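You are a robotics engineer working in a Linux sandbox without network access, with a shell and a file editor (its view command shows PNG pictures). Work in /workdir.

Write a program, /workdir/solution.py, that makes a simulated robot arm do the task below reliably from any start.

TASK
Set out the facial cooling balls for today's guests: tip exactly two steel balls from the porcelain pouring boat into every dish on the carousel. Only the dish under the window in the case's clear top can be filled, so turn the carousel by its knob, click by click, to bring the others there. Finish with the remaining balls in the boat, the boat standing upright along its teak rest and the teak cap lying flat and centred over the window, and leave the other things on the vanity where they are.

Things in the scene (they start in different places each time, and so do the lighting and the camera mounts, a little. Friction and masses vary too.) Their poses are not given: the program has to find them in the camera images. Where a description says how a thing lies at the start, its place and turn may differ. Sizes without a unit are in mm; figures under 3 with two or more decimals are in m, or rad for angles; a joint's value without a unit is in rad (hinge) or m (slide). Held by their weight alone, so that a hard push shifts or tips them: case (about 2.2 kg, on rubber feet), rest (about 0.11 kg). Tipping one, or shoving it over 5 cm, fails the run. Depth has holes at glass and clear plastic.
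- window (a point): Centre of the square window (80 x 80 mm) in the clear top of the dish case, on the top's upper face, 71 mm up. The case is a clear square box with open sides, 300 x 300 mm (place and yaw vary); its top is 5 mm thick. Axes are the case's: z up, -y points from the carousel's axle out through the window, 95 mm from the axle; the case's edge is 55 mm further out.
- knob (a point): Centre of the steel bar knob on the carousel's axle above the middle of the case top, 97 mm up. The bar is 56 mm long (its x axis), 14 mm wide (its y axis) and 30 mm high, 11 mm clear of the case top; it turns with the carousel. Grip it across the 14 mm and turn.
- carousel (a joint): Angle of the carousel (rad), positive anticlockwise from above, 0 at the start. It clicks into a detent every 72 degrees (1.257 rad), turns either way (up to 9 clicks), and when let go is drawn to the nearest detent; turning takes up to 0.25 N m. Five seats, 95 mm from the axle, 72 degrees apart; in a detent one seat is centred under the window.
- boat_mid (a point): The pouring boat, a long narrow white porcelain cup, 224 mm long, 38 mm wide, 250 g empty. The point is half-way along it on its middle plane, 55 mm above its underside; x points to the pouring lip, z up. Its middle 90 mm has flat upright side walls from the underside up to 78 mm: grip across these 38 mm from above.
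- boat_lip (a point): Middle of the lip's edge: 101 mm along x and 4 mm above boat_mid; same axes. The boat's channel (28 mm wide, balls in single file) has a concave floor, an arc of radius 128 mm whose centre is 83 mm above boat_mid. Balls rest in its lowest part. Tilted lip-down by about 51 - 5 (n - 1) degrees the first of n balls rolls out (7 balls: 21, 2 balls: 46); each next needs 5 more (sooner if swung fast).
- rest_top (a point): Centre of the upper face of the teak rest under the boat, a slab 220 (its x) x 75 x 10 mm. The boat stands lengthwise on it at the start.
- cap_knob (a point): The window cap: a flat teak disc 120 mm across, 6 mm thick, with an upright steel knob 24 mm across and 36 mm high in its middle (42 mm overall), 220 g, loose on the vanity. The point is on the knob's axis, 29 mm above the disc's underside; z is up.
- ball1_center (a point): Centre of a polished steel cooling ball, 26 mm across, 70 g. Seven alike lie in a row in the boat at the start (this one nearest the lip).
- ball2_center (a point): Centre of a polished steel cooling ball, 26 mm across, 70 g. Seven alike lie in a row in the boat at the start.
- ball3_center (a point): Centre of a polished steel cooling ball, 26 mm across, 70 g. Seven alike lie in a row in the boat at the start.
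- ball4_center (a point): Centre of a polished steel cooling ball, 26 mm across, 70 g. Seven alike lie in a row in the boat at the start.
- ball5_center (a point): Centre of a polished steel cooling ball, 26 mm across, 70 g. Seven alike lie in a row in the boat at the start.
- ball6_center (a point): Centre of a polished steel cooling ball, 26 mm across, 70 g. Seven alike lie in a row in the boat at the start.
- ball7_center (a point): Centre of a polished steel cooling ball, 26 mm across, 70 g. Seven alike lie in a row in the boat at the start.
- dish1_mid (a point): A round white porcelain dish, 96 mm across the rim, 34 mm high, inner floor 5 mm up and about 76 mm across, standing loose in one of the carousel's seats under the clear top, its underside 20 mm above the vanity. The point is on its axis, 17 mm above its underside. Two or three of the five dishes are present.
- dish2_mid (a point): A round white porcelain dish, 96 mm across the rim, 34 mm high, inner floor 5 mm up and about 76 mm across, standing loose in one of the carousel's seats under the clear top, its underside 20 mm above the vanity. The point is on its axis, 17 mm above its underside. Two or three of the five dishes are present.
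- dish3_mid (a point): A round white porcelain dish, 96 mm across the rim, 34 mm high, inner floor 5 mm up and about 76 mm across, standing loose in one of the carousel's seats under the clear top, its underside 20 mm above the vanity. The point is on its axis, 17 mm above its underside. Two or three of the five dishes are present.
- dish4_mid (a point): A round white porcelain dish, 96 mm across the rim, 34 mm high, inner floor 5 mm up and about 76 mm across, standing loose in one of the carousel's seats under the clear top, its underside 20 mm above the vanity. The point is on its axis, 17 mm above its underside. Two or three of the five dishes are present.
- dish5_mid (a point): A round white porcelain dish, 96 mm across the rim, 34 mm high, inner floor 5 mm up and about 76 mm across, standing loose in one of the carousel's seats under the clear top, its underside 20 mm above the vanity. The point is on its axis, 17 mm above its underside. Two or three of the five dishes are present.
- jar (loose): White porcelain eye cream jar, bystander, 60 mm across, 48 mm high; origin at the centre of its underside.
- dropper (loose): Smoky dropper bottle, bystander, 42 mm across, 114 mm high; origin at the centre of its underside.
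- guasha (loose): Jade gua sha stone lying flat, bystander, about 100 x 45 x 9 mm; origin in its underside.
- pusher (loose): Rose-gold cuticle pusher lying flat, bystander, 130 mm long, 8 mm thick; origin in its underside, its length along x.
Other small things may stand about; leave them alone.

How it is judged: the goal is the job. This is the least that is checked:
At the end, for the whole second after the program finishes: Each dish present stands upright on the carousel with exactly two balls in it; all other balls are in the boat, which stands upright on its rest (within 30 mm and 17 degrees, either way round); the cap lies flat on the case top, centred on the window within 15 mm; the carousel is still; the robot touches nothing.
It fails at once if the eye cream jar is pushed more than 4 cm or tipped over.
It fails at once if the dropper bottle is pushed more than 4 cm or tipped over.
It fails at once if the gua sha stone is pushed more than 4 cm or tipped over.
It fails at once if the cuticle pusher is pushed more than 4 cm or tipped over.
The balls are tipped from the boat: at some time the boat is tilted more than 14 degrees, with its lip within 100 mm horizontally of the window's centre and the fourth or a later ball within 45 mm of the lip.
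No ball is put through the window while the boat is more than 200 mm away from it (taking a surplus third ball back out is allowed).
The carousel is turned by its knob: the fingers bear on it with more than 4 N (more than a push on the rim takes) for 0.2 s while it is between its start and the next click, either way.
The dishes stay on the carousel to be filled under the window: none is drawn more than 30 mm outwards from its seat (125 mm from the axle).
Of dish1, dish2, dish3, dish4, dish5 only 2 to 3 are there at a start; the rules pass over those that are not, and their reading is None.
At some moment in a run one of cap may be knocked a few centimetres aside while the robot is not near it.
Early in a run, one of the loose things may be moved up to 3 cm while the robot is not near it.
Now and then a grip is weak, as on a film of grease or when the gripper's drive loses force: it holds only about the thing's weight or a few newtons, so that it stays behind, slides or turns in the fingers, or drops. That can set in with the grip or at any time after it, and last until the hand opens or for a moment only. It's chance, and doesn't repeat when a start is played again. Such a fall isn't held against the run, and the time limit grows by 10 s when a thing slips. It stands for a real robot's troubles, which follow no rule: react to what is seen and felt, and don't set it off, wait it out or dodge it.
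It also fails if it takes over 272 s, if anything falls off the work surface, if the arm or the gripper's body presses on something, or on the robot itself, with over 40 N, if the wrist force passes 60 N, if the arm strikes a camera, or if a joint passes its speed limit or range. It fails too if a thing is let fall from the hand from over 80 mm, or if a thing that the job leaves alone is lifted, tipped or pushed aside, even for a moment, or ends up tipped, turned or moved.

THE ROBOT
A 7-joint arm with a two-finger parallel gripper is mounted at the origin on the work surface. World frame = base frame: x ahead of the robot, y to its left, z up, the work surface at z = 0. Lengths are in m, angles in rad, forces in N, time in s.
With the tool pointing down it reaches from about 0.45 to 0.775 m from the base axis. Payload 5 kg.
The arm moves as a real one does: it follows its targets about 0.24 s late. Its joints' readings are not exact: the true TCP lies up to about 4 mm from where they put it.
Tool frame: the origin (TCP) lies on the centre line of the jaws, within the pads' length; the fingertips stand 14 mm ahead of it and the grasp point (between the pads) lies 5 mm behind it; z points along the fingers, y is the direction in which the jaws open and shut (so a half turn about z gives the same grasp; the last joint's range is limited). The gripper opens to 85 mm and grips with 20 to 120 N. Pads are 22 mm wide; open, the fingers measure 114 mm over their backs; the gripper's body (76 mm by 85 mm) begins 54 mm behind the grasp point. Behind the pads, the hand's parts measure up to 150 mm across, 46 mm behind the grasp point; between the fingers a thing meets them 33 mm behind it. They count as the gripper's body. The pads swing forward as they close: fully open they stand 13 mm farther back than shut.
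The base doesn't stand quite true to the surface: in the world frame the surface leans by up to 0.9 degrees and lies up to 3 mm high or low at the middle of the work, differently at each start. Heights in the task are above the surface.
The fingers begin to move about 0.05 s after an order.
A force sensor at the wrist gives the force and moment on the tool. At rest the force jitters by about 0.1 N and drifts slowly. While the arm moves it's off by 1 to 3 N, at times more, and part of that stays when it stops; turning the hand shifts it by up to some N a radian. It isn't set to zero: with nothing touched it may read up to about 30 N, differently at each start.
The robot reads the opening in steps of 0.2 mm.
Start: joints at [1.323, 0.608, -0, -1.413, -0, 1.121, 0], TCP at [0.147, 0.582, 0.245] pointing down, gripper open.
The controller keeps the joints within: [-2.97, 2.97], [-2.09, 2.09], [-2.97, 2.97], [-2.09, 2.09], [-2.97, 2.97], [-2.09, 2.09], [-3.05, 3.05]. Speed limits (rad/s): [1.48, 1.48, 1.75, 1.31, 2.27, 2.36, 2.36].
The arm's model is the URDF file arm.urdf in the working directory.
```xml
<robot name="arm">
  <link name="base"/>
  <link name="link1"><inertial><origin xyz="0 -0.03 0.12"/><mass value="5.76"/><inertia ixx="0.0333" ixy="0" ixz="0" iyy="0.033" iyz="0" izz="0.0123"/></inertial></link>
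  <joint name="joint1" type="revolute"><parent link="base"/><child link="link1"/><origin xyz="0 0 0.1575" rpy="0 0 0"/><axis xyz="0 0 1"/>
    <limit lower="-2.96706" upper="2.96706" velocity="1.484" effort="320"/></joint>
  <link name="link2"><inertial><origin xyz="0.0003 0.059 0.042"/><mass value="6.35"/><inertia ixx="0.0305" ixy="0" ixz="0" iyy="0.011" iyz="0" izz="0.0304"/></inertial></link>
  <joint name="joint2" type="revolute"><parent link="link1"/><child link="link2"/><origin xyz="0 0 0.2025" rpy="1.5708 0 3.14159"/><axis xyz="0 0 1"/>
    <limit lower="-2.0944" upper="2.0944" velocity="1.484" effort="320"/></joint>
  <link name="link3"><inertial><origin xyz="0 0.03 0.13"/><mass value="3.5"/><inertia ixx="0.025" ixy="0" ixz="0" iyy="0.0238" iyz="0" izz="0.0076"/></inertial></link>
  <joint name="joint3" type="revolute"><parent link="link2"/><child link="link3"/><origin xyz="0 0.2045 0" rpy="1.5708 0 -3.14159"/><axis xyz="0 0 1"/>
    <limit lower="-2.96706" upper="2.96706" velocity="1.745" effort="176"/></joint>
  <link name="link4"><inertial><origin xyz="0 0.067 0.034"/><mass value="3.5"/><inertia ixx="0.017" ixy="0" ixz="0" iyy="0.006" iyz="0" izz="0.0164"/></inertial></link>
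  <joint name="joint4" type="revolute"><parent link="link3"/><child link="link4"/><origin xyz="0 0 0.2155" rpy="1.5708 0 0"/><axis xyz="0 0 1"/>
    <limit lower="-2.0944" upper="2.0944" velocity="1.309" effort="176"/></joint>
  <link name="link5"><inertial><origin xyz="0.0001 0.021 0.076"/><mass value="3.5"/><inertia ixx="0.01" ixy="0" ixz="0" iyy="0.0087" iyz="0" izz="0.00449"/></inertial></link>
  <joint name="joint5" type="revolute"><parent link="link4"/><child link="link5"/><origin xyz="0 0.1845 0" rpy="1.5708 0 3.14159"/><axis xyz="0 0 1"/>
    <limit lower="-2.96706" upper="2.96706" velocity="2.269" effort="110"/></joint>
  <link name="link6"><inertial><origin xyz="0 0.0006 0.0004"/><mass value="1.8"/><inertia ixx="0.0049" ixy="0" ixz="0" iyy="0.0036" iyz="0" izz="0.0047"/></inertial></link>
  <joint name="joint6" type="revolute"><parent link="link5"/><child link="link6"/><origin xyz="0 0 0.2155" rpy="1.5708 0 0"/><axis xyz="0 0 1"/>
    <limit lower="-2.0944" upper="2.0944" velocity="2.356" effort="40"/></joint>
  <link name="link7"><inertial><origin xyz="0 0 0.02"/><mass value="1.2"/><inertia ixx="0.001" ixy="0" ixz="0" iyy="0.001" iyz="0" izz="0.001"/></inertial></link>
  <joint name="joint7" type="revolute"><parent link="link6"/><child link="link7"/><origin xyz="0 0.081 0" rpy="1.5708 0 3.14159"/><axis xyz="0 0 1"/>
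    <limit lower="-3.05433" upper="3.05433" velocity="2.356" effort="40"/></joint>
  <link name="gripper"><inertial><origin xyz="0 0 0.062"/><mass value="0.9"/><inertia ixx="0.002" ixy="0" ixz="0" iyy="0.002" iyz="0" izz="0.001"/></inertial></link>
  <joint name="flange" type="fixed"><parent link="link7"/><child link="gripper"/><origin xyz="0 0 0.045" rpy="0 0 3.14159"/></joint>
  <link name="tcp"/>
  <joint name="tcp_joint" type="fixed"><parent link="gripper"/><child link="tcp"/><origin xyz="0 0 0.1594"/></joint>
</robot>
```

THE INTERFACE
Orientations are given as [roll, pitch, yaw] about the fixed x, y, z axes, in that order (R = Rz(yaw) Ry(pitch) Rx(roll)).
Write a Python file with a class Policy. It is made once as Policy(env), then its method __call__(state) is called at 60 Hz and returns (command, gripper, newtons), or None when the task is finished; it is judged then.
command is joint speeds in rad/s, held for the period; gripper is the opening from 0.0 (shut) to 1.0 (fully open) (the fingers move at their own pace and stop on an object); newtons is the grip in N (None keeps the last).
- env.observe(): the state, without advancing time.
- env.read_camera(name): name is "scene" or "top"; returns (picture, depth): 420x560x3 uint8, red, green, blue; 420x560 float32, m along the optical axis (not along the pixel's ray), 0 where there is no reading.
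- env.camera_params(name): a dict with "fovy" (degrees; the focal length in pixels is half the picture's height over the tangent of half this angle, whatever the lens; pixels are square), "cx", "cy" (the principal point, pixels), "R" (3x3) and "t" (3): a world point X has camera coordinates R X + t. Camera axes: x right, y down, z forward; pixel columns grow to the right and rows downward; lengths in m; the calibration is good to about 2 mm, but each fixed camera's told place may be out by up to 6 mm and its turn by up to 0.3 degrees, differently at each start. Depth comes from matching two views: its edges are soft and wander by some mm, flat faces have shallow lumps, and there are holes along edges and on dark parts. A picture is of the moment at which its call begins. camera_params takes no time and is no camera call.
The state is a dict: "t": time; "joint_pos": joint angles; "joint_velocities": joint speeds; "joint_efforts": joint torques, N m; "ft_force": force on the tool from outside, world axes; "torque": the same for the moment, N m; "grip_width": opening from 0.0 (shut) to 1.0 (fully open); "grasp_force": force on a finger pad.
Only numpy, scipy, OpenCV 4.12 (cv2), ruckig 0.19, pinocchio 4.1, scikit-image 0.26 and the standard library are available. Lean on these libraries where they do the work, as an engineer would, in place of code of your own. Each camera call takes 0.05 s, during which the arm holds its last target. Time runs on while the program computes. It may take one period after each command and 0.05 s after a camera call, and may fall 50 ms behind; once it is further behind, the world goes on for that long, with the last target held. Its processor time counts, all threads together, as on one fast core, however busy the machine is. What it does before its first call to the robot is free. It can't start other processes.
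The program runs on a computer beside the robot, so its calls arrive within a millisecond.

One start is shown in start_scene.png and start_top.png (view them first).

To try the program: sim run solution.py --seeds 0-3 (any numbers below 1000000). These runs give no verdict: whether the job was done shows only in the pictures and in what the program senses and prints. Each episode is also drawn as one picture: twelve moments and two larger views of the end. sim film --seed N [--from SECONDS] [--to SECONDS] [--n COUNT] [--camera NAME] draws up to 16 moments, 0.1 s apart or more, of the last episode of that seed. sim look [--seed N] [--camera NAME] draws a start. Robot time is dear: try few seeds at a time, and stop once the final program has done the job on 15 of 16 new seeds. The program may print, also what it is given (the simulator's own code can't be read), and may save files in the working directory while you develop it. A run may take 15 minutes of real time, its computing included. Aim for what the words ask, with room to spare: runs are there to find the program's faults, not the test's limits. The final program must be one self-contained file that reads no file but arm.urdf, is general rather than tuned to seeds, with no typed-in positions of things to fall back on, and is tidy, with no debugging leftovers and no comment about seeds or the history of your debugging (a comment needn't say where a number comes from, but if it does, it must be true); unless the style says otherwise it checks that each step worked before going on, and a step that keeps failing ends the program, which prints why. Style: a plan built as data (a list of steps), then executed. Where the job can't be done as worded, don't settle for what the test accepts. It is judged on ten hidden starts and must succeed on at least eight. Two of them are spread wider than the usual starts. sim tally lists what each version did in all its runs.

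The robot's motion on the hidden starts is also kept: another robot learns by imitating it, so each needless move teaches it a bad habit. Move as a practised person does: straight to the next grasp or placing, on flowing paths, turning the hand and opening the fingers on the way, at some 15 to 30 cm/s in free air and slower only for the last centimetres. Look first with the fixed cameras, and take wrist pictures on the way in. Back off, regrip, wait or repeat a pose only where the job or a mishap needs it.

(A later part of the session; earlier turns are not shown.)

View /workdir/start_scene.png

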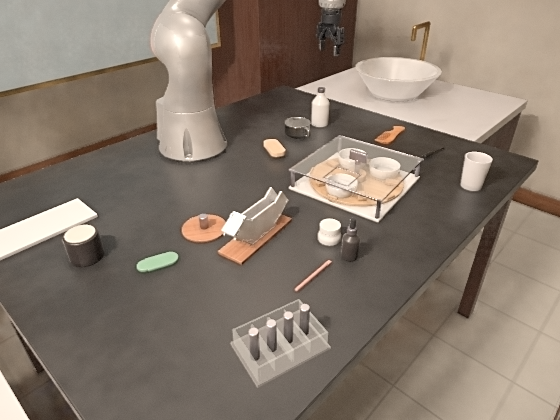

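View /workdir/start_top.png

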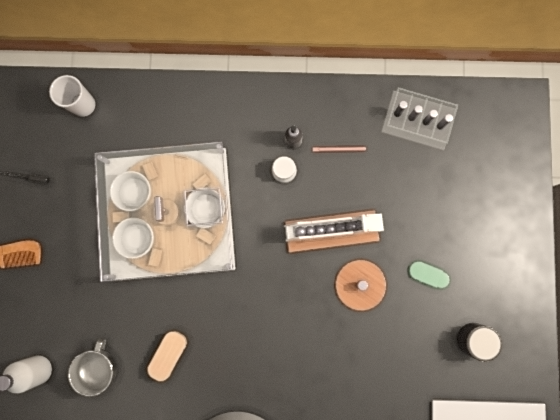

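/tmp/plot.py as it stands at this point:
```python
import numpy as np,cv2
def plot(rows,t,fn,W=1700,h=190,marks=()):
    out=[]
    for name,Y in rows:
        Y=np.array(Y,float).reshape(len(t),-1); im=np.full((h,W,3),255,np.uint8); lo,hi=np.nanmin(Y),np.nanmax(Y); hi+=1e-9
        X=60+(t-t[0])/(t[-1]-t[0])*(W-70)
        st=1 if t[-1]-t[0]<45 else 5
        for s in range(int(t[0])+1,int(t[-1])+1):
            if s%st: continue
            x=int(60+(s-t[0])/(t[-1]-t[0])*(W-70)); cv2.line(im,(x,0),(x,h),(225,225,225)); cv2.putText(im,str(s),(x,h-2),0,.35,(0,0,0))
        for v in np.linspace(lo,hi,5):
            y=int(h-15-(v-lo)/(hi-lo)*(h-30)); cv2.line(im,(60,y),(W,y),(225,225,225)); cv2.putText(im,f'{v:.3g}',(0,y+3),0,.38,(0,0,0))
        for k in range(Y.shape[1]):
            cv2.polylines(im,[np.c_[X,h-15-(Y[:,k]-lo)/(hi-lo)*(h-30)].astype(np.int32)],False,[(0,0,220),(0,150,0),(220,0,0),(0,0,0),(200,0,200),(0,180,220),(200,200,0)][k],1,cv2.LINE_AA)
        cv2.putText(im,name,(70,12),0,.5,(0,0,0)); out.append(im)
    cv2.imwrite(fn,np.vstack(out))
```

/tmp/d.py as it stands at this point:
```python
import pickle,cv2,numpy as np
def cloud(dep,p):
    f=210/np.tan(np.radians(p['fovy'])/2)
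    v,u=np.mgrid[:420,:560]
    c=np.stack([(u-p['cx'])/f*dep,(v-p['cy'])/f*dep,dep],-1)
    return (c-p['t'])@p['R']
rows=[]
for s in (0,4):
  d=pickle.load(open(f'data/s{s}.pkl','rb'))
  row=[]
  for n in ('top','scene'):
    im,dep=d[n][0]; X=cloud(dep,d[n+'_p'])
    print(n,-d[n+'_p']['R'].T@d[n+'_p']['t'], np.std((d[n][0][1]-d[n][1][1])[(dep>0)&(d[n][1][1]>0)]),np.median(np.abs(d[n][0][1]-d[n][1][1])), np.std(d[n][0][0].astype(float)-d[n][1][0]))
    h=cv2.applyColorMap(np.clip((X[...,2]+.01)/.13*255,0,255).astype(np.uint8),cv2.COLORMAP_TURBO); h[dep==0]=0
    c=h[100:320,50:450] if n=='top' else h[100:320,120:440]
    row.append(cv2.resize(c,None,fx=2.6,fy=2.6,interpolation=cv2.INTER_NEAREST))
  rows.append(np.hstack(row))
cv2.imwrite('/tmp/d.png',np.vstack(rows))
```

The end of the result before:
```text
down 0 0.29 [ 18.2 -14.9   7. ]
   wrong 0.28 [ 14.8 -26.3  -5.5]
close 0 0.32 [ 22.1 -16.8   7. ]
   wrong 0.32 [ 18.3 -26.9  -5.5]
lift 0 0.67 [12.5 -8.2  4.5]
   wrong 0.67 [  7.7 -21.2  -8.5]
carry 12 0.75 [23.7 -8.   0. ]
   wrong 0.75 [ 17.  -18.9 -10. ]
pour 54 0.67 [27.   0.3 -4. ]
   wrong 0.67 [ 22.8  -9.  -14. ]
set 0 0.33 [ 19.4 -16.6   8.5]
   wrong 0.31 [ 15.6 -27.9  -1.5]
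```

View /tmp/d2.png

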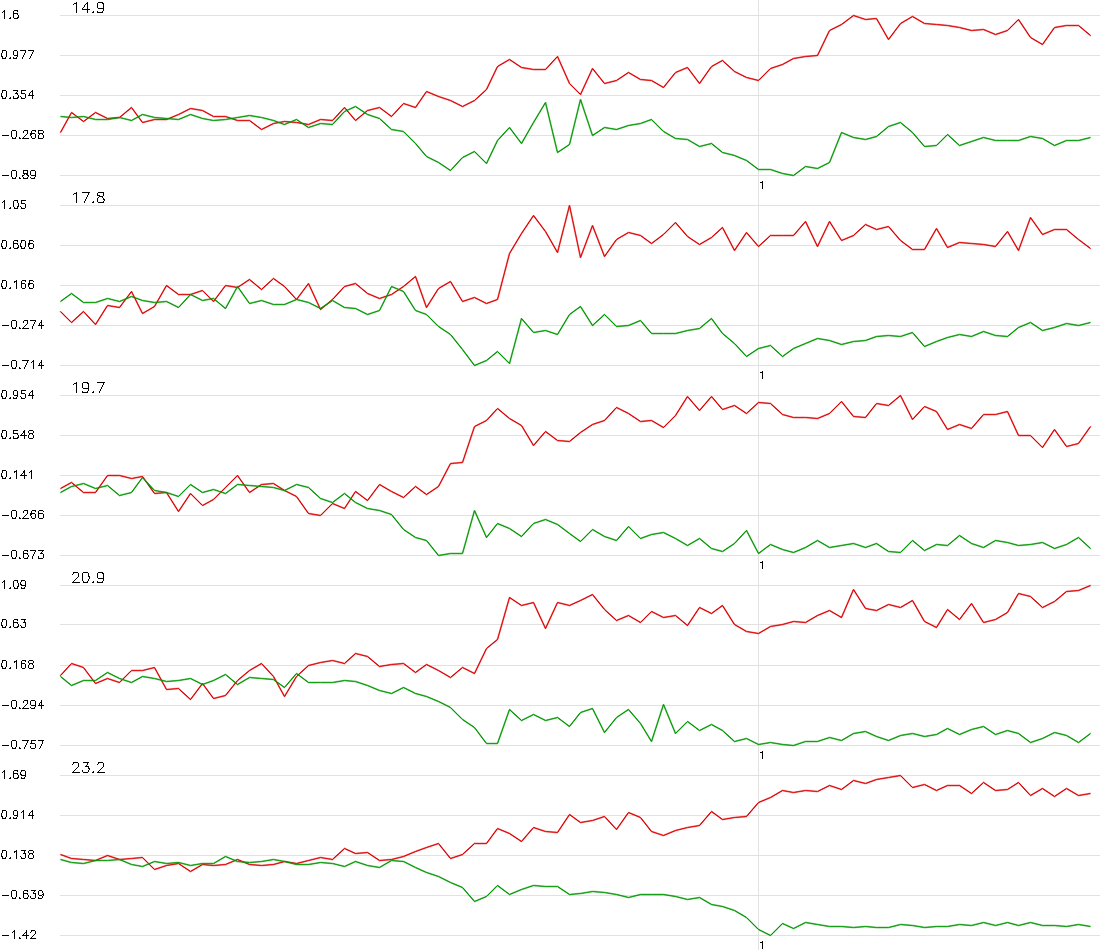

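```bash
cd /workdir/src; cat > d_task.py <<'E'

# ---------------------------------------------------------------------------------- the job

Step = namedtuple("Step", "action seat")

TRAVEL_HEIGHT = 0.17        # of the TCP: the fingertips pass over the knob, the boat and the bystanders
KNOB_GRIP_HEIGHT = 0.098
BOAT_GRIP_HEIGHT = 0.052    # of the TCP over the boat's underside
CAP_GRIP_HEIGHT = 0.031
POUR_CLEARANCE = 0.012
CREEP_RATE = 2.5 * DEG
MAX_FAILURES = 4


def spill_angle(balls):
    return (51 - 5 * (balls - 1)) * DEG


class BallCounter:
    """Counts balls leaving the lip: the moment dips as one rolls over the edge, then its weight is gone."""

    RECENT, GAP, BASE = 3, 10, 14

    def __init__(self):
        self.lift, self.moment = [], []
        self.count = 0
        self.since = 0

    def update(self, lift, moment):
        self.lift.append(lift)
        self.moment.append(moment)
        n = len(self.lift)
        start = max(self.since, n - self.GAP - self.BASE)
        end = max(n - self.GAP, start + 6)
        if n < max(self.GAP + self.BASE, end + self.RECENT):
            return
        step = np.mean(self.lift[-self.RECENT:]) - np.mean(self.lift[start:end])
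        trend = np.median(np.subtract(self.moment[8:], self.moment[:-8])) / 8
        level = np.array(self.moment[start:]) - trend * np.arange(n - start)
        dip = np.median(level[:end - start]) - level[max(end - start, len(level) - 8):].min()
        if step > 0.3 and step + min(dip, 0.05) * 8 > 0.72:
            self.count += 1
            self.since = n


class Policy:
    def __init__(self, env):
        self.env = env
        self.arm = Arm()
        self.cameras = {name: Camera(env.camera_params(name)) for name in ("top", "scene")}
        self.holding = None
        self.capped = False
        self.routine = self.run()

    def __call__(self, state):
        if hasattr(self.arm, "state"):
            self.arm.sense(state)
        return self.arm.command() if next(self.routine, True) is None else None

    def run(self):
        try:
            self.survey()
        except Mishap as mishap:
            print(f"Stopping: {mishap}.")
            return
        failures = Counter()
        plan = self.make_plan()
        while plan:
            step = plan.pop(0)
            try:
                yield from step.action(*([] if step.seat is None else [step.seat]))
            except Mishap as mishap:
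                failures[step] += 1
                print(f"{self.arm.state['t']:.1f} s, {step.action.__name__}: {mishap}.")
                if failures[step] >= MAX_FAILURES:
                    print(f"Stopping: {step.action.__name__} keeps failing.")
                    return
                plan = self.make_plan()
        print(f"Done after {self.arm.state['t']:.1f} s.")

    def make_plan(self):
        """The steps that remain, with the dishes in the order that takes the fewest clicks."""
        def clicks(order):
            return sum(abs(wrap(b - a, SEATS)) for a, b in zip((self.at_window, *order), order))

        plan = [Step(self.stand_boat, None)] if self.holding == "boat" else []
        order = min(permutations(s for s, balls in self.dishes.items() if balls != BALLS_PER_DISH), key=clicks)
        for before, seat in zip((self.at_window, *order), order):
            if seat != before:
                plan.append(Step(self.turn_carousel, seat))
            plan += [Step(self.take_boat, seat), Step(self.pour, seat), Step(self.stand_boat, None)]
        return plan + [Step(self.take_cap, None), Step(self.lay_cap, None)]

    # ------------------------------------------------------------------------------ looking

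    def look(self, name):
        return View(self.cameras[name], *self.env.read_camera(name))

    def survey(self):
        """Find the vanity's plane and everything on it while the arm is out of the way."""
        shots = {name: self.env.read_camera(name) for name in self.cameras}
        slope = np.mean([surface_slope(self.cameras[name], shots[name][1]) for name in shots], axis=0)
        lean, middle = pin.exp3(np.array([slope[1], -slope[0], 0])), np.array([0.55, 0, 0])
        surface = pin.SE3(lean, middle - lean @ middle)
        for camera in self.cameras.values():
            camera.move_into(surface)
        top, scene = (View(self.cameras[name], *shots[name]) for name in ("top", "scene"))

        self.case = find_case(top)
        self.dishes = {int(seat): 0 for seat in np.nonzero(find_dishes(top, self.case) > 0)[0]}
        self.at_window = 0
        self.boat = find_boat(top)
        self.rest = None if self.boat is None else find_rest(top, self.boat)
        if self.rest is None or not self.dishes:
            raise Mishap("the boat on its rest, or the dishes, are not in view")
        seen, self.cap = find_cap([(top, 0)], self.rest, [0.55, -0.15], 0.32)
        if seen < 0.5:
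            raise Mishap("the cap is not in view")
        self.cap = find_cap([(top, 0)], self.rest, self.cap, 0.015)[1]
        self.obstacles = Obstacles(top, self.case)
        self.obstacles.remove(self.boat, 0.13, 0.04)
        self.obstacles.remove(make_pose(self.cap), 0.03, 0.03)

        knob = self.triangulate_knob(top, scene)
        self.scene_shift = scene.camera.at_height(knob_pixel(scene, self.case), KNOB_HEIGHT) - self.knob
        seen, cap = find_cap([(scene, 0)], self.rest, self.cap + self.scene_shift, 0.02)
        self.scene_shift_at_cap = cap - self.cap if seen > 0.55 else self.scene_shift
        surface.translation += knob - self.knob
        self.arm.start(self.env.observe(), surface)

    @property
    def knob(self):
        return self.case[:3] + KNOB_HEIGHT * UP

    def triangulate_knob(self, *views):
        """The knob's place by both cameras' lines of sight and its known height."""
        rows, values = [1.6 * UP], [1.6 * KNOB_HEIGHT]
        for view in views:
            ray = view.camera.ray(knob_pixel(view, self.case))
            across = np.eye(3) - np.outer(ray, ray) / (ray @ ray)
            rows += list(across)
            values += list(across @ view.camera.origin)
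        return np.linalg.lstsq(np.array(rows), np.array(values), rcond=None)[0]

    def check_carousel(self, top):
        """Confirm from the pattern of dishes which seat is under the window."""
        seen = find_dishes(top, self.case)
        pattern = np.array([1 if seat in self.dishes else -1 for seat in range(SEATS)])
        agreement = [seen @ np.roll(pattern, -seat) for seat in range(SEATS)]
        if agreement[self.at_window] < max(agreement):
            self.at_window = int(np.argmax(agreement))

    # ------------------------------------------------------------------------------ moving

    def follow(self, poses, opening=None, until=None):
        """Run through poses, setting the fingers on the way; True if `until` cut the move short."""
        for i, pose in enumerate(poses):
            self.arm.pose = pose
            if opening is not None and i >= 0.35 * len(poses):
                self.arm.opening = opening
            yield
            if until is not None and until():
                return True
        return False

    def wait(self, seconds):
        for _ in range(round(seconds / DT)):
            yield

    def reach(self, grasp, opening):
        """Take the empty hand up, over and down to a grasp pose."""
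        start = self.arm.pose
        path = [start, make_pose([*start[:2], max(start[2], TRAVEL_HEIGHT)], *start[3:]),
                make_pose([*grasp[:2], TRAVEL_HEIGHT], *grasp[3:]), grasp]
        line = np.linspace(path[1], path[2], 21)[3:-3]
        nearest = line[np.hypot(*line[:, :2].T).argmin()]
        if np.hypot(*nearest[:2]) < 0.44 and np.linalg.norm(path[2][:2] - path[1][:2]) > 0.4:
            nearest[:2] *= 0.48 / np.hypot(*nearest[:2])
            path.insert(2, nearest)
        yield from self.follow(timed(rounded(path, 0.07), FREE), opening)
        yield from self.wait(0.15)

    def pinch(self, width, newtons):
        """Close on a thing. If one finger meets it early, move over so that it is not pushed aside."""
        arm = self.arm
        jaw = heading(arm.pose[3] + np.pi / 2)
        arm.newtons = 20.0
        free = arm.force(4)
        while arm.width > width + 0.002:
            arm.opening -= (0.12 if arm.opening > width + self.doubt * 2 else 0.035) * DT
            yield
            push = (arm.force(2) - free) @ jaw
            if abs(push) > 1.5 and arm.width > width + 0.002:
                error = np.sign(push) * (arm.width - width) / 2 * jaw
                start, opening = arm.pose, arm.width
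                for u in np.linspace(0, 1, 15)[1:]:
                    arm.pose = start + make_pose(error) * min(1.0, 1.5 * u)
                    arm.opening = opening + (width - opening) * u * u
                    yield
                arm.recalibrate(error)
                break
            if arm.opening < width - 0.012:
                break
        arm.opening, arm.newtons = 0.0, newtons
        yield from self.wait(0.25)
        if abs(arm.width - width) > 0.005:
            yield from self.release(width + 0.03)
            raise Mishap("the fingers did not close on it")
        return free

    doubt = 0.010

    def release(self, opening):
        self.arm.opening = opening
        self.holding = None
        for _ in range(40):
            yield
            if self.arm.width > opening - 0.012:
                break

    def touch_down(self, depth, speed=0.014):
        """Lower the held thing until it bears on something; False if nothing is met within `depth`."""
        arm = self.arm
        hanging = arm.force(6)[2]
        for _ in range(round(depth / speed / DT)):
            arm.pose = raised(arm.pose, -speed * DT)
            yield
            if arm.force(1)[2] > hanging + 2.5:
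                arm.pose = make_pose([*arm.pose[:2], arm.actual()[2]], *arm.pose[3:])
                yield from self.wait(0.1)
                return True
        return False

    def carry_path(self, start, end, body, heights, lift, drop):
        """Waypoints that lift a thing by at least `lift`, bring it over the others, and lower it by at least `drop`."""
        for floor in np.arange(0.0, 0.16, 0.01):
            up, over = (raised(pose, max(least, floor - pose[2])) for pose, least in ((start, lift), (end, drop)))
            if self.obstacles.clearance(heights, body, np.linspace(up, over, 25)) > POUR_CLEARANCE - 0.002:
                break
        return [start, up, over, end]

    # ------------------------------------------------------------------------------ the carousel

    def turn_carousel(self, seat):
        arm = self.arm
        turn = -wrap(seat - self.at_window, SEATS) * CLICK
        yaw = arm.grasp_yaw(self.knob, self.case[3] - self.at_window * CLICK, turn=turn)
        yield from self.reach(make_pose([*self.knob[:2], KNOB_GRIP_HEIGHT], yaw), KNOB_WIDTH + 0.032)
        free = yield from self.pinch(KNOB_WIDTH, 40.0)
        gripped, widest = arm.width, arm.width
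        start = arm.actual()
        for pose in [*timed(np.array([arm.pose, arm.pose + [0, 0, 0, turn, 0]]), TWIST), *[None] * 10]:
            load = arm.force(3) - free
            load *= max(0.0, 1 - 2.0 / np.linalg.norm(load))
            give = arm.actual()[:3] + 6e-5 * load
            arm.pose = make_pose(arm.pose[:3] + 0.35 * (give - arm.pose[:3]), yaw + turn if pose is None else pose[3])
            widest = max(widest, arm.width)
            yield
        end = arm.actual()
        slack = arm.width - gripped
        yield from self.release(KNOB_WIDTH + 0.032)
        if widest > gripped + 0.004:
            self.carousel_unsure = True
            raise Mishap("the knob turned in the fingers")
        self.at_window = seat
        swing = (rotation(end[3]) - rotation(start[3]))[:2, :2]
        off_axis = np.r_[np.linalg.solve(swing, (end - start)[:2]), 0]
        error = (end[:3] - rotation(end[3]) @ off_axis - self.knob) * [1, 1, 0]
        if np.linalg.norm(error) < 0.012:
            arm.recalibrate(error)
            self.doubt = 0.005

    # ------------------------------------------------------------------------------ the boat

    @property
    def balls_left(self):
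        return BALLS - sum(self.dishes.values())

    def hand_for(self, boat):
        """TCP pose that holds the boat in the given pose."""
        tilt = boat[4] - self.slip[2]
        point = placed(np.array([0, 0, BOAT_GRIP_HEIGHT]) - [self.slip[0], 0, self.slip[1]], boat)
        return make_pose(point, boat[3] + self.half_turns * np.pi, tilt * (-1) ** self.half_turns)

    def held_boat(self, hand):
        """Pose of the boat when the TCP is in the given pose."""
        boat = make_pose(hand[:3], hand[3] - self.half_turns * np.pi, hand[4] * (-1) ** self.half_turns + self.slip[2])
        boat[:3] = placed([self.slip[0], 0, self.slip[1]] - np.array([0, 0, BOAT_GRIP_HEIGHT]), boat)
        return boat

    def pouring_pose(self, tilt, yaw):
        """Boat pose with the lip just short of the window's centre and the keel clear of the case top."""
        lip = rotation(yaw, tilt) @ BOAT_LIP
        keel = (on_boat(BOAT_OUTLINE, 0) @ rotation(0, tilt).T)[:, 2].min()
        point = window_centre(self.case) - 0.014 * heading(yaw) - lip
        return make_pose([*point[:2], CASE_TOP + POUR_CLEARANCE - keel], yaw, tilt)

    def boat_path(self, start, end, lift, drop):
        keel = polyline(BOAT_OUTLINE[[9, 0, 1, 3]], 0.02)
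        body = np.vstack([on_boat(keel, y) for y in (-BOAT_WIDTH / 2, BOAT_WIDTH / 2)])
        path = self.carry_path(start, end, body, self.obstacles.heights(0.025), lift, drop)
        return rounded([self.hand_for(pose) for pose in path], 0.04)

    def take_boat(self, seat):
        arm = self.arm
        if np.hypot(*(arm.pose[:2] - self.boat[:2])) > 0.25:
            boat = find_boat(self.look("top"))
            self.boat = self.boat if boat is None else boat
        yaw = arm.grasp_yaw(window_centre(self.case), self.boat[3], spare=0.9)
        self.half_turns = round((yaw - self.boat[3]) / np.pi)
        self.slip = np.zeros(3)
        yield from self.reach(self.hand_for(self.boat), BOAT_WIDTH + 0.03)
        self.check_carousel(self.look("top"))
        if self.at_window != seat:
            raise Mishap("another seat is under the window")
        self.empty_hand = yield from self.pinch(BOAT_WIDTH, 80.0)
        self.holding = "boat"

    def pour(self, seat):
        arm = self.arm
        boat = self.held_boat(arm.pose)
        yaw = boat[3] + 0.5 * wrap(self.case[3] + np.pi / 2 - boat[3])
        wanted = BALLS_PER_DISH - self.dishes[seat]
        first = spill_angle(self.balls_left) - 6 * DEG
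        arrival = min(first - 4 * DEG, 20 * DEG)
        tipping = [self.hand_for(self.pouring_pose(tilt, yaw)) for tilt in np.linspace(arrival, first, 10)]
        path = np.vstack([self.boat_path(boat, self.pouring_pose(arrival, yaw), 0.04, 0.0), tipping[1:]])
        yield from self.follow(timed(path, LADEN))
        self.look("scene")

        counter = BallCounter()
        tilt, last = first, spill_angle(self.balls_left - wanted + 1) + 5 * DEG
        axis = heading(yaw + np.pi / 2)
        while counter.count < wanted and tilt < last:
            tilt += CREEP_RATE * DT
            arm.pose = self.hand_for(self.pouring_pose(tilt, yaw))
            yield
            counter.update(arm.forces[-1][2], arm.torques[-1] @ axis * -1)
        self.dishes[seat] += counter.count

        # Righting the boat about the centre of its floor's arc scoops the next ball back without throwing it.
        boat = self.pouring_pose(tilt, yaw)
        pivot = placed(BOAT_ARC_CENTRE, boat)
        for u in np.linspace(0, 1, 25)[1:]:
            eased = 1 - (1 - u) ** 3 * (1 + 3 * u)
            back = tilt - 10 * DEG * eased
            arm.pose = self.hand_for(make_pose(pivot + 0.004 * eased * UP - rotation(yaw, back) @ BOAT_ARC_CENTRE, yaw, back))
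            yield
        if counter.count < wanted:
            raise Mishap("too few balls rolled out")

    def stand_boat(self):
        arm = self.arm
        boat = self.held_boat(arm.pose)
        home = make_pose(self.rest[:3], boat[3] + wrap(self.rest[3] - boat[3], np.pi))
        path = self.boat_path(boat, raised(home, 0.007), 0.0, 0.035)
        yield from self.follow(timed(path, LADEN, end_speed=0.014))
        if not (yield from self.touch_down(0.02)):
            raise Mishap("the boat did not meet its rest")
        self.boat = home
        yield from self.release(BOAT_WIDTH + 0.03)
        self.look("top")
        self.look("scene")

    # ------------------------------------------------------------------------------ the cap

    def take_cap(self):
        arm = self.arm
        views = [(self.look("top"), 0), (self.look("scene"), self.scene_shift_at_cap)]
        seen, cap = find_cap(views, self.rest, self.cap, 0.07)
        if seen > 0.35:
            self.cap = cap
        radius, outward = np.hypot(*self.cap[:2]), np.arctan2(self.cap[1], self.cap[0])
        heights = self.obstacles.heights(0.012, self.boat)
        hand = np.array([(x, side * y, z) for x in (-0.02, 0.02) for side in (-1, 1)
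                         for y, z in ((0.045, -0.014), (0.068, 0.04))])
        grasps = [make_pose(self.cap + CAP_GRIP_HEIGHT * UP, arm.grasp_yaw(self.cap, arm.pose[3] + k * 15 * DEG))
                  for k in sorted(range(-6, 6), key=abs)]
        grasp = max(grasps, key=lambda pose: min(0.01, self.obstacles.clearance(heights, hand, [pose])))
        if radius < 0.44:
            yaw = arm.grasp_yaw(self.cap, outward)
            grasp[3:] = yaw, np.cos(yaw - outward) * (0.44 - radius) / 0.28
        yield from self.reach(grasp, CAP_KNOB_WIDTH + 0.034)
        self.empty_hand = yield from self.pinch(CAP_KNOB_WIDTH, 25.0)
        self.holding = "cap"

    def lay_cap(self):
        arm = self.arm
        window = window_centre(self.case)
        swing = np.arctan2(window[1], window[0]) - np.arctan2(arm.pose[1], arm.pose[0])
        grip = make_pose([0, 0, CAP_GRIP_HEIGHT], 0, arm.pose[4])
        start, end = arm.pose - grip, make_pose(window + 0.007 * UP, arm.pose[3] + swing)
        body = np.insert(circle(CAP_RADIUS)[::2], 2, 0, axis=1)
        path = self.carry_path(start, end, body, self.obstacles.heights(0.015, self.boat), 0.04, 0.03)
        path[2] = path[2] + make_pose(0.012 * heading(self.case[3] - np.pi / 2))
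        yield from self.follow(timed(rounded(np.array(path) + grip, 0.04), LADEN._replace(speed=0.26), end_speed=0.014))
        if not (yield from self.touch_down(0.02)):
            raise Mishap("the cap did not meet the case")
        yield from self.release(CAP_KNOB_WIDTH + 0.03)
        yield from self.follow(timed(np.array([arm.pose, raised(arm.pose, 0.08)]), FREE))
        yield from self.wait(0.15)
        self.look("scene")
        self.look("top")
E
cat > z_dev.py <<'E'

import pickle as _pk, hashlib as _h, time as _t
class _Env:
    def __init__(s, env): s.env=env; s.f=None; s.pending=[]; s.owner=None; s.t=0
    def put(s,x):
        s.pending.append(x)
        if s.f:
            for p in s.pending: _pk.dump(p,s.f)
            s.pending=[]; s.f.flush()
    def observe(s): return s.env.observe()
    def camera_params(s,n):
        p=s.env.camera_params(n); s.put(('par',n,p)); return p
    def read_camera(s,n):
        r=s.env.read_camera(n)
        if s.f is None:
            name=_h.md5(r[0].tobytes()).hexdigest()[:6]+str(int(_t.time()*1e3)%1000); print('LOG',name); s.f=open(f'data/log_{name}.pkl','wb')
        o=s.owner; ex={k:np.copy(getattr(o,k)) for k in ('case','boat','rest','cap','at_window','half_turns','slip','scene_shift','scene_shift_at_cap') if getattr(o,k,None) is not None}
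        if hasattr(o.arm,'state'): ex['hand']=o.arm.actual(); ex['dishes']=dict(o.dishes); ex['holding']=o.holding
        s.put(('pic',n,s.t,o.stack(),r,ex)); return r
_P=Policy
class Policy(_P):
    def __init__(s,env):
        e=_Env(env); e.owner=s; _P.__init__(s,e)
    def stack(s):
        g=getattr(s,'routine',None); out=[]
        import sys
        if g is None: return out
        if g.gi_running:
            f=sys._getframe()
            while f: out.insert(0,f.f_code.co_name); f=f.f_back
            return out[out.index('run'):-2]
        while g is not None and g.gi_frame: out.append(g.gi_code.co_name); g=g.gi_yieldfrom
        return out
    def __call__(s,st):
        s.env.t=st['t']; r=_P.__call__(s,st)
        if r is not None: s.env.put(('tick',dict(st,pose=s.arm.pose.copy(),act=s.arm.actual(),cmd=r,stack=s.stack(),tr=s.arm.surface.translation.copy())))
        return r
E
cat > ../go.sh <<'E'
#!/bin/bash
cd /workdir
cat src/a_head.py src/b_vision.py src/c_motion.py src/d_task.py > solution.py
cat solution.py src/z_dev.py > dev.py
[ -z "$1" ] && exit
sim run dev.py --seeds $1 > /tmp/out.txt 2>&1
python - <<'P'
import re,os
s=None
for l in open('/tmp/out.txt'):
    m=re.match(r'seed (\d+):',l)
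    if m: s=m[1]
    m=re.search(r'LOG (\w+)',l)
    if m:
        k=0
        while os.path.exists(f'data/run_{s}_{k}.pkl'): k+=1
        os.rename(f'data/log_{m[1]}.pkl',f'data/run_{s}_{k}.pkl'); print(f'    log {s}_{k}')
    elif 'printed:' not in l: print(l.replace('(forces smoothed over 0.04 s; joint_speed as a share of its limit)','').rstrip())
P
E
chmod +x ../go.sh; cat > /tmp/lg.py <<'E'
import pickle,sys,glob; sys.path.insert(0,'/tmp')
from plot import *
def load(n):
    f=open(f'/workdir/data/run_{n}.pkl','rb'); T=[];P=[];par={}
    while 1:
        try: x=pickle.load(f)
        except Exception: break
        if x[0]=='tick': T.append(x[1])
        elif x[0]=='pic': P.append(x[1:])
        else: par[x[1]]=x[2]
    return T,P,par
if __name__=='__main__':
    T,P,_=load(sys.argv[1]); a,b=map(float,sys.argv[2:4]) if len(sys.argv)>2 else (0,999)
    F0=T[0]['ft_force'];M0=T[0]['torque']
    T=[x for x in T if a<=x['t']<=b]; g=lambda k:np.array([l[k] for l in T]); t=g('t')
    last=None
    for x in T:
        k='/'.join(x['stack'][1:3])
        if k!=last: print(round(x['t'],2),k,end='; '); last=k
    act=g('act'); sp=np.r_[0,np.linalg.norm(np.diff(act[:,:3]+g('tr'),axis=0),axis=1)/np.diff(t)]
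    plot([('F',g('ft_force')-F0),('M',g('torque')-M0),('speed',sp),('z,tilt/5',np.c_[act[:,2],act[:,4]/5]),('w,gf',np.c_[g('grip_width')*85,g('grasp_force')]),('frame shift mm',(g('tr')-g('tr')[0])*1e3),('qd',g('joint_velocities'))],t,'/tmp/d.png',h=170)
E
cd ..; time ./go.sh 3
```

```text
seed 3: ran (63.87 s)
  peaks : {'wrist_N': 21.42, 'joint_speed': 0.74}
    log 3_0
    Done after 62.5 s.
seed 3 drawn, picture: /workdir/pics/film_23_3.png
1 run

real	2m15.722s
user	0m0.072s
sys	0m0.016s
```

View /workdir/pics/film_23_3.png

```bash
cd /workdir; python /tmp/lg.py 3_0
```

View /tmp/d.png

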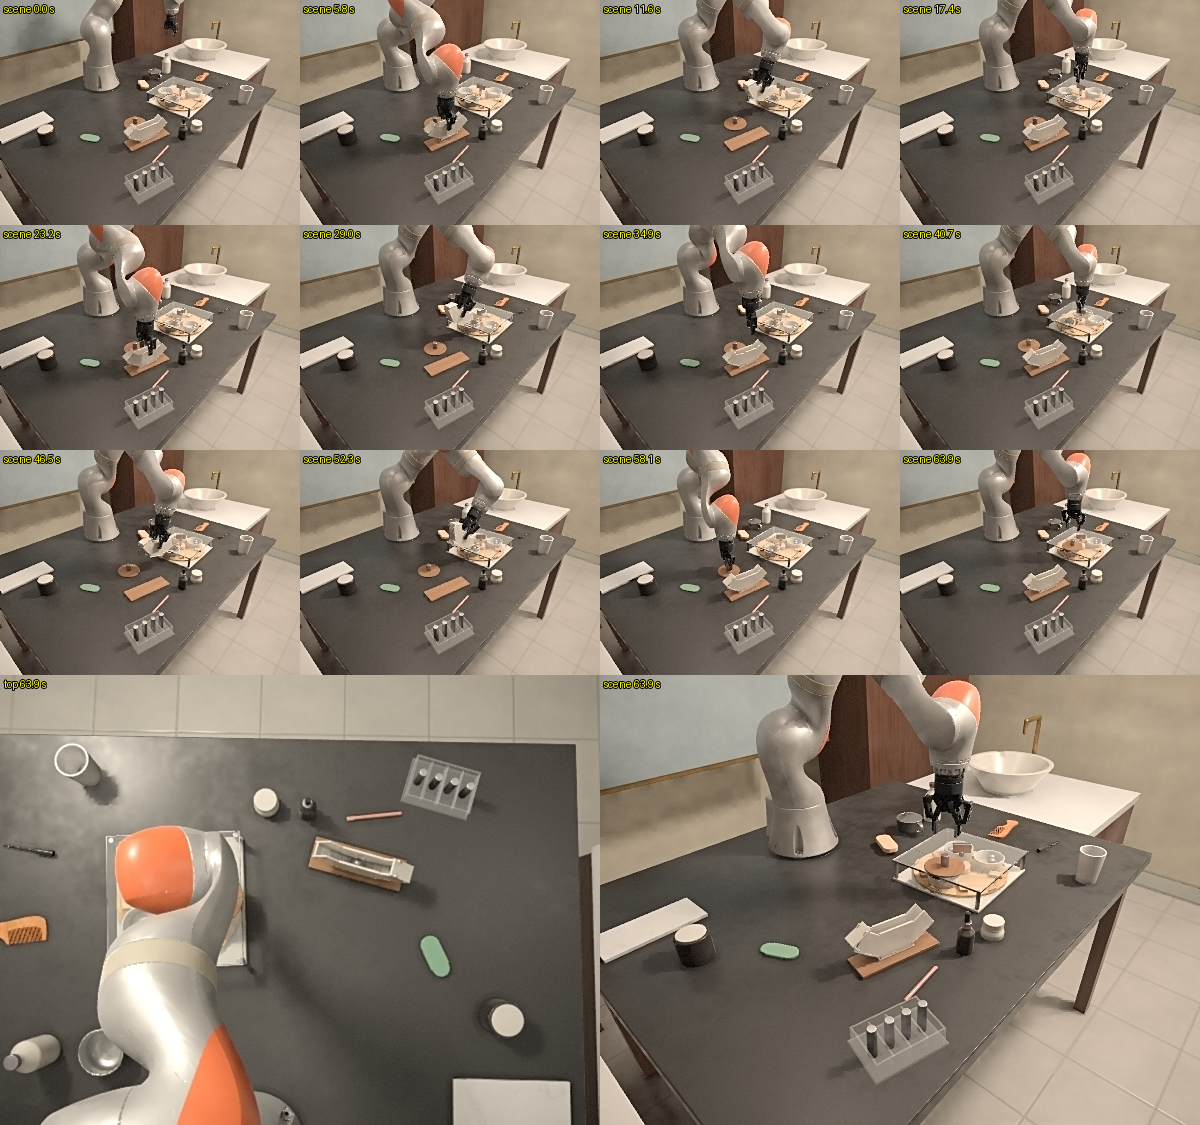

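```text
0.0 take_boat/reach; 4.47 take_boat/pinch; 5.45 pour/follow; 7.53 pour; 12.27 stand_boat/follow; 14.12 stand_boat/touch_down; 14.75 stand_boat/release; 14.95 turn_carousel/reach; 17.87 turn_carousel/pinch; 19.0 turn_carousel; 20.6 turn_carousel/release; 20.82 take_boat/reach; 23.47 take_boat/pinch; 24.23 pour/follow; 26.48 pour; 30.93 stand_boat/follow; 33.03 stand_boat/touch_down; 33.68 stand_boat/release; 33.88 turn_carousel/reach; 37.68 turn_carousel/pinch; 38.42 turn_carousel; 41.27 turn_carousel/release; 41.48 take_boat/reach; 44.2 take_boat/pinch; 44.97 pour/follow; 47.62 pour; 52.58 stand_boat/follow; 54.83 stand_boat/touch_down; 55.52 stand_boat/release; 55.72 take_cap/reach; 57.9 take_cap/pinch; 58.65 lay_cap/follow; 60.77 lay_cap/touch_down; 61.43 lay_cap/release; 61.63 lay_cap/follow; 62.32 lay_cap/wait;
```

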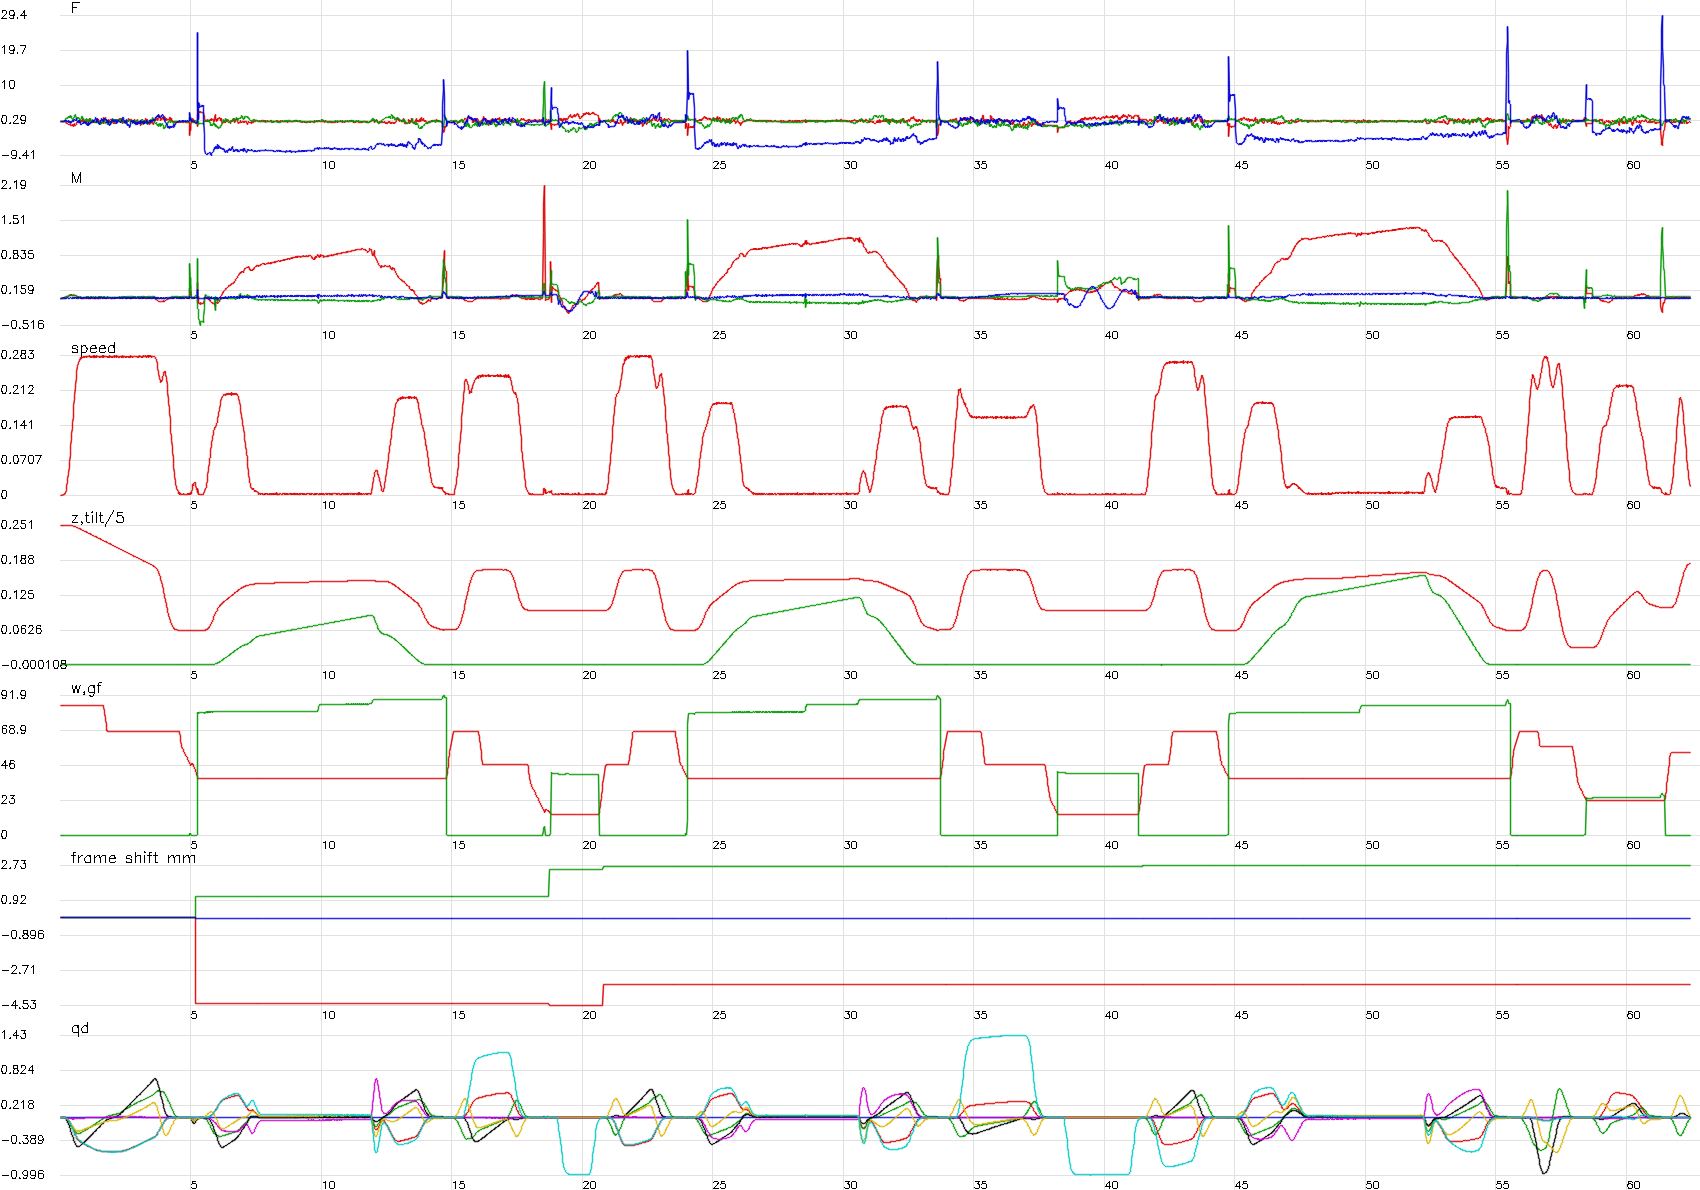

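```bash
cd /workdir; time ./go.sh 4-9
```

```text
seed 4: ran (68.16 s, 0.06 s of it while the program computed)
  peaks : {'wrist_N': 17.33, 'joint_speed': 0.71}
    log 4_0
    Done after 66.8 s.
seed 5: ran (47.48 s, 0.07 s of it while the program computed)
  peaks : {'wrist_N': 19.75, 'joint_speed': 0.42}
    log 5_0
    Done after 46.1 s.
seed 6: ran (65.59 s, 0.09 s of it while the program computed)
  peaks : {'wrist_N': 21.93, 'joint_speed': 0.52}
    log 6_0
    Done after 64.2 s.
seed 7: ran (73.33 s, 0.05 s of it while the program computed)
  peaks : {'wrist_N': 20.62, 'joint_speed': 0.7}
    log 7_0
    64.2 s, take_cap: the fingers did not close on it.
    Done after 71.9 s.
seed 8: ran (59.7 s)
  peaks : {'wrist_N': 20.39, 'joint_speed': 0.66}
    log 8_0
    Done after 58.3 s.
seed 9: ran (71.68 s)
  peaks : {'wrist_N': 22.16, 'joint_speed': 0.64}
    log 9_0
    63.5 s, take_cap: the fingers did not close on it.
    Done after 70.3 s.
seed 4 drawn, picture: /workdir/pics/film_29_4.png
seed 5 drawn, picture: /workdir/pics/film_29_5.png
seed 6 drawn, picture: /workdir/pics/film_29_6.png
seed 7 drawn, picture: /workdir/pics/film_29_7.png
seed 8 drawn, picture: /workdir/pics/film_29_8.png
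seed 9 drawn, picture: /workdir/pics/film_29_9.png
6 run

real	4m31.827s
user	0m0.063s
sys	0m0.020s
```

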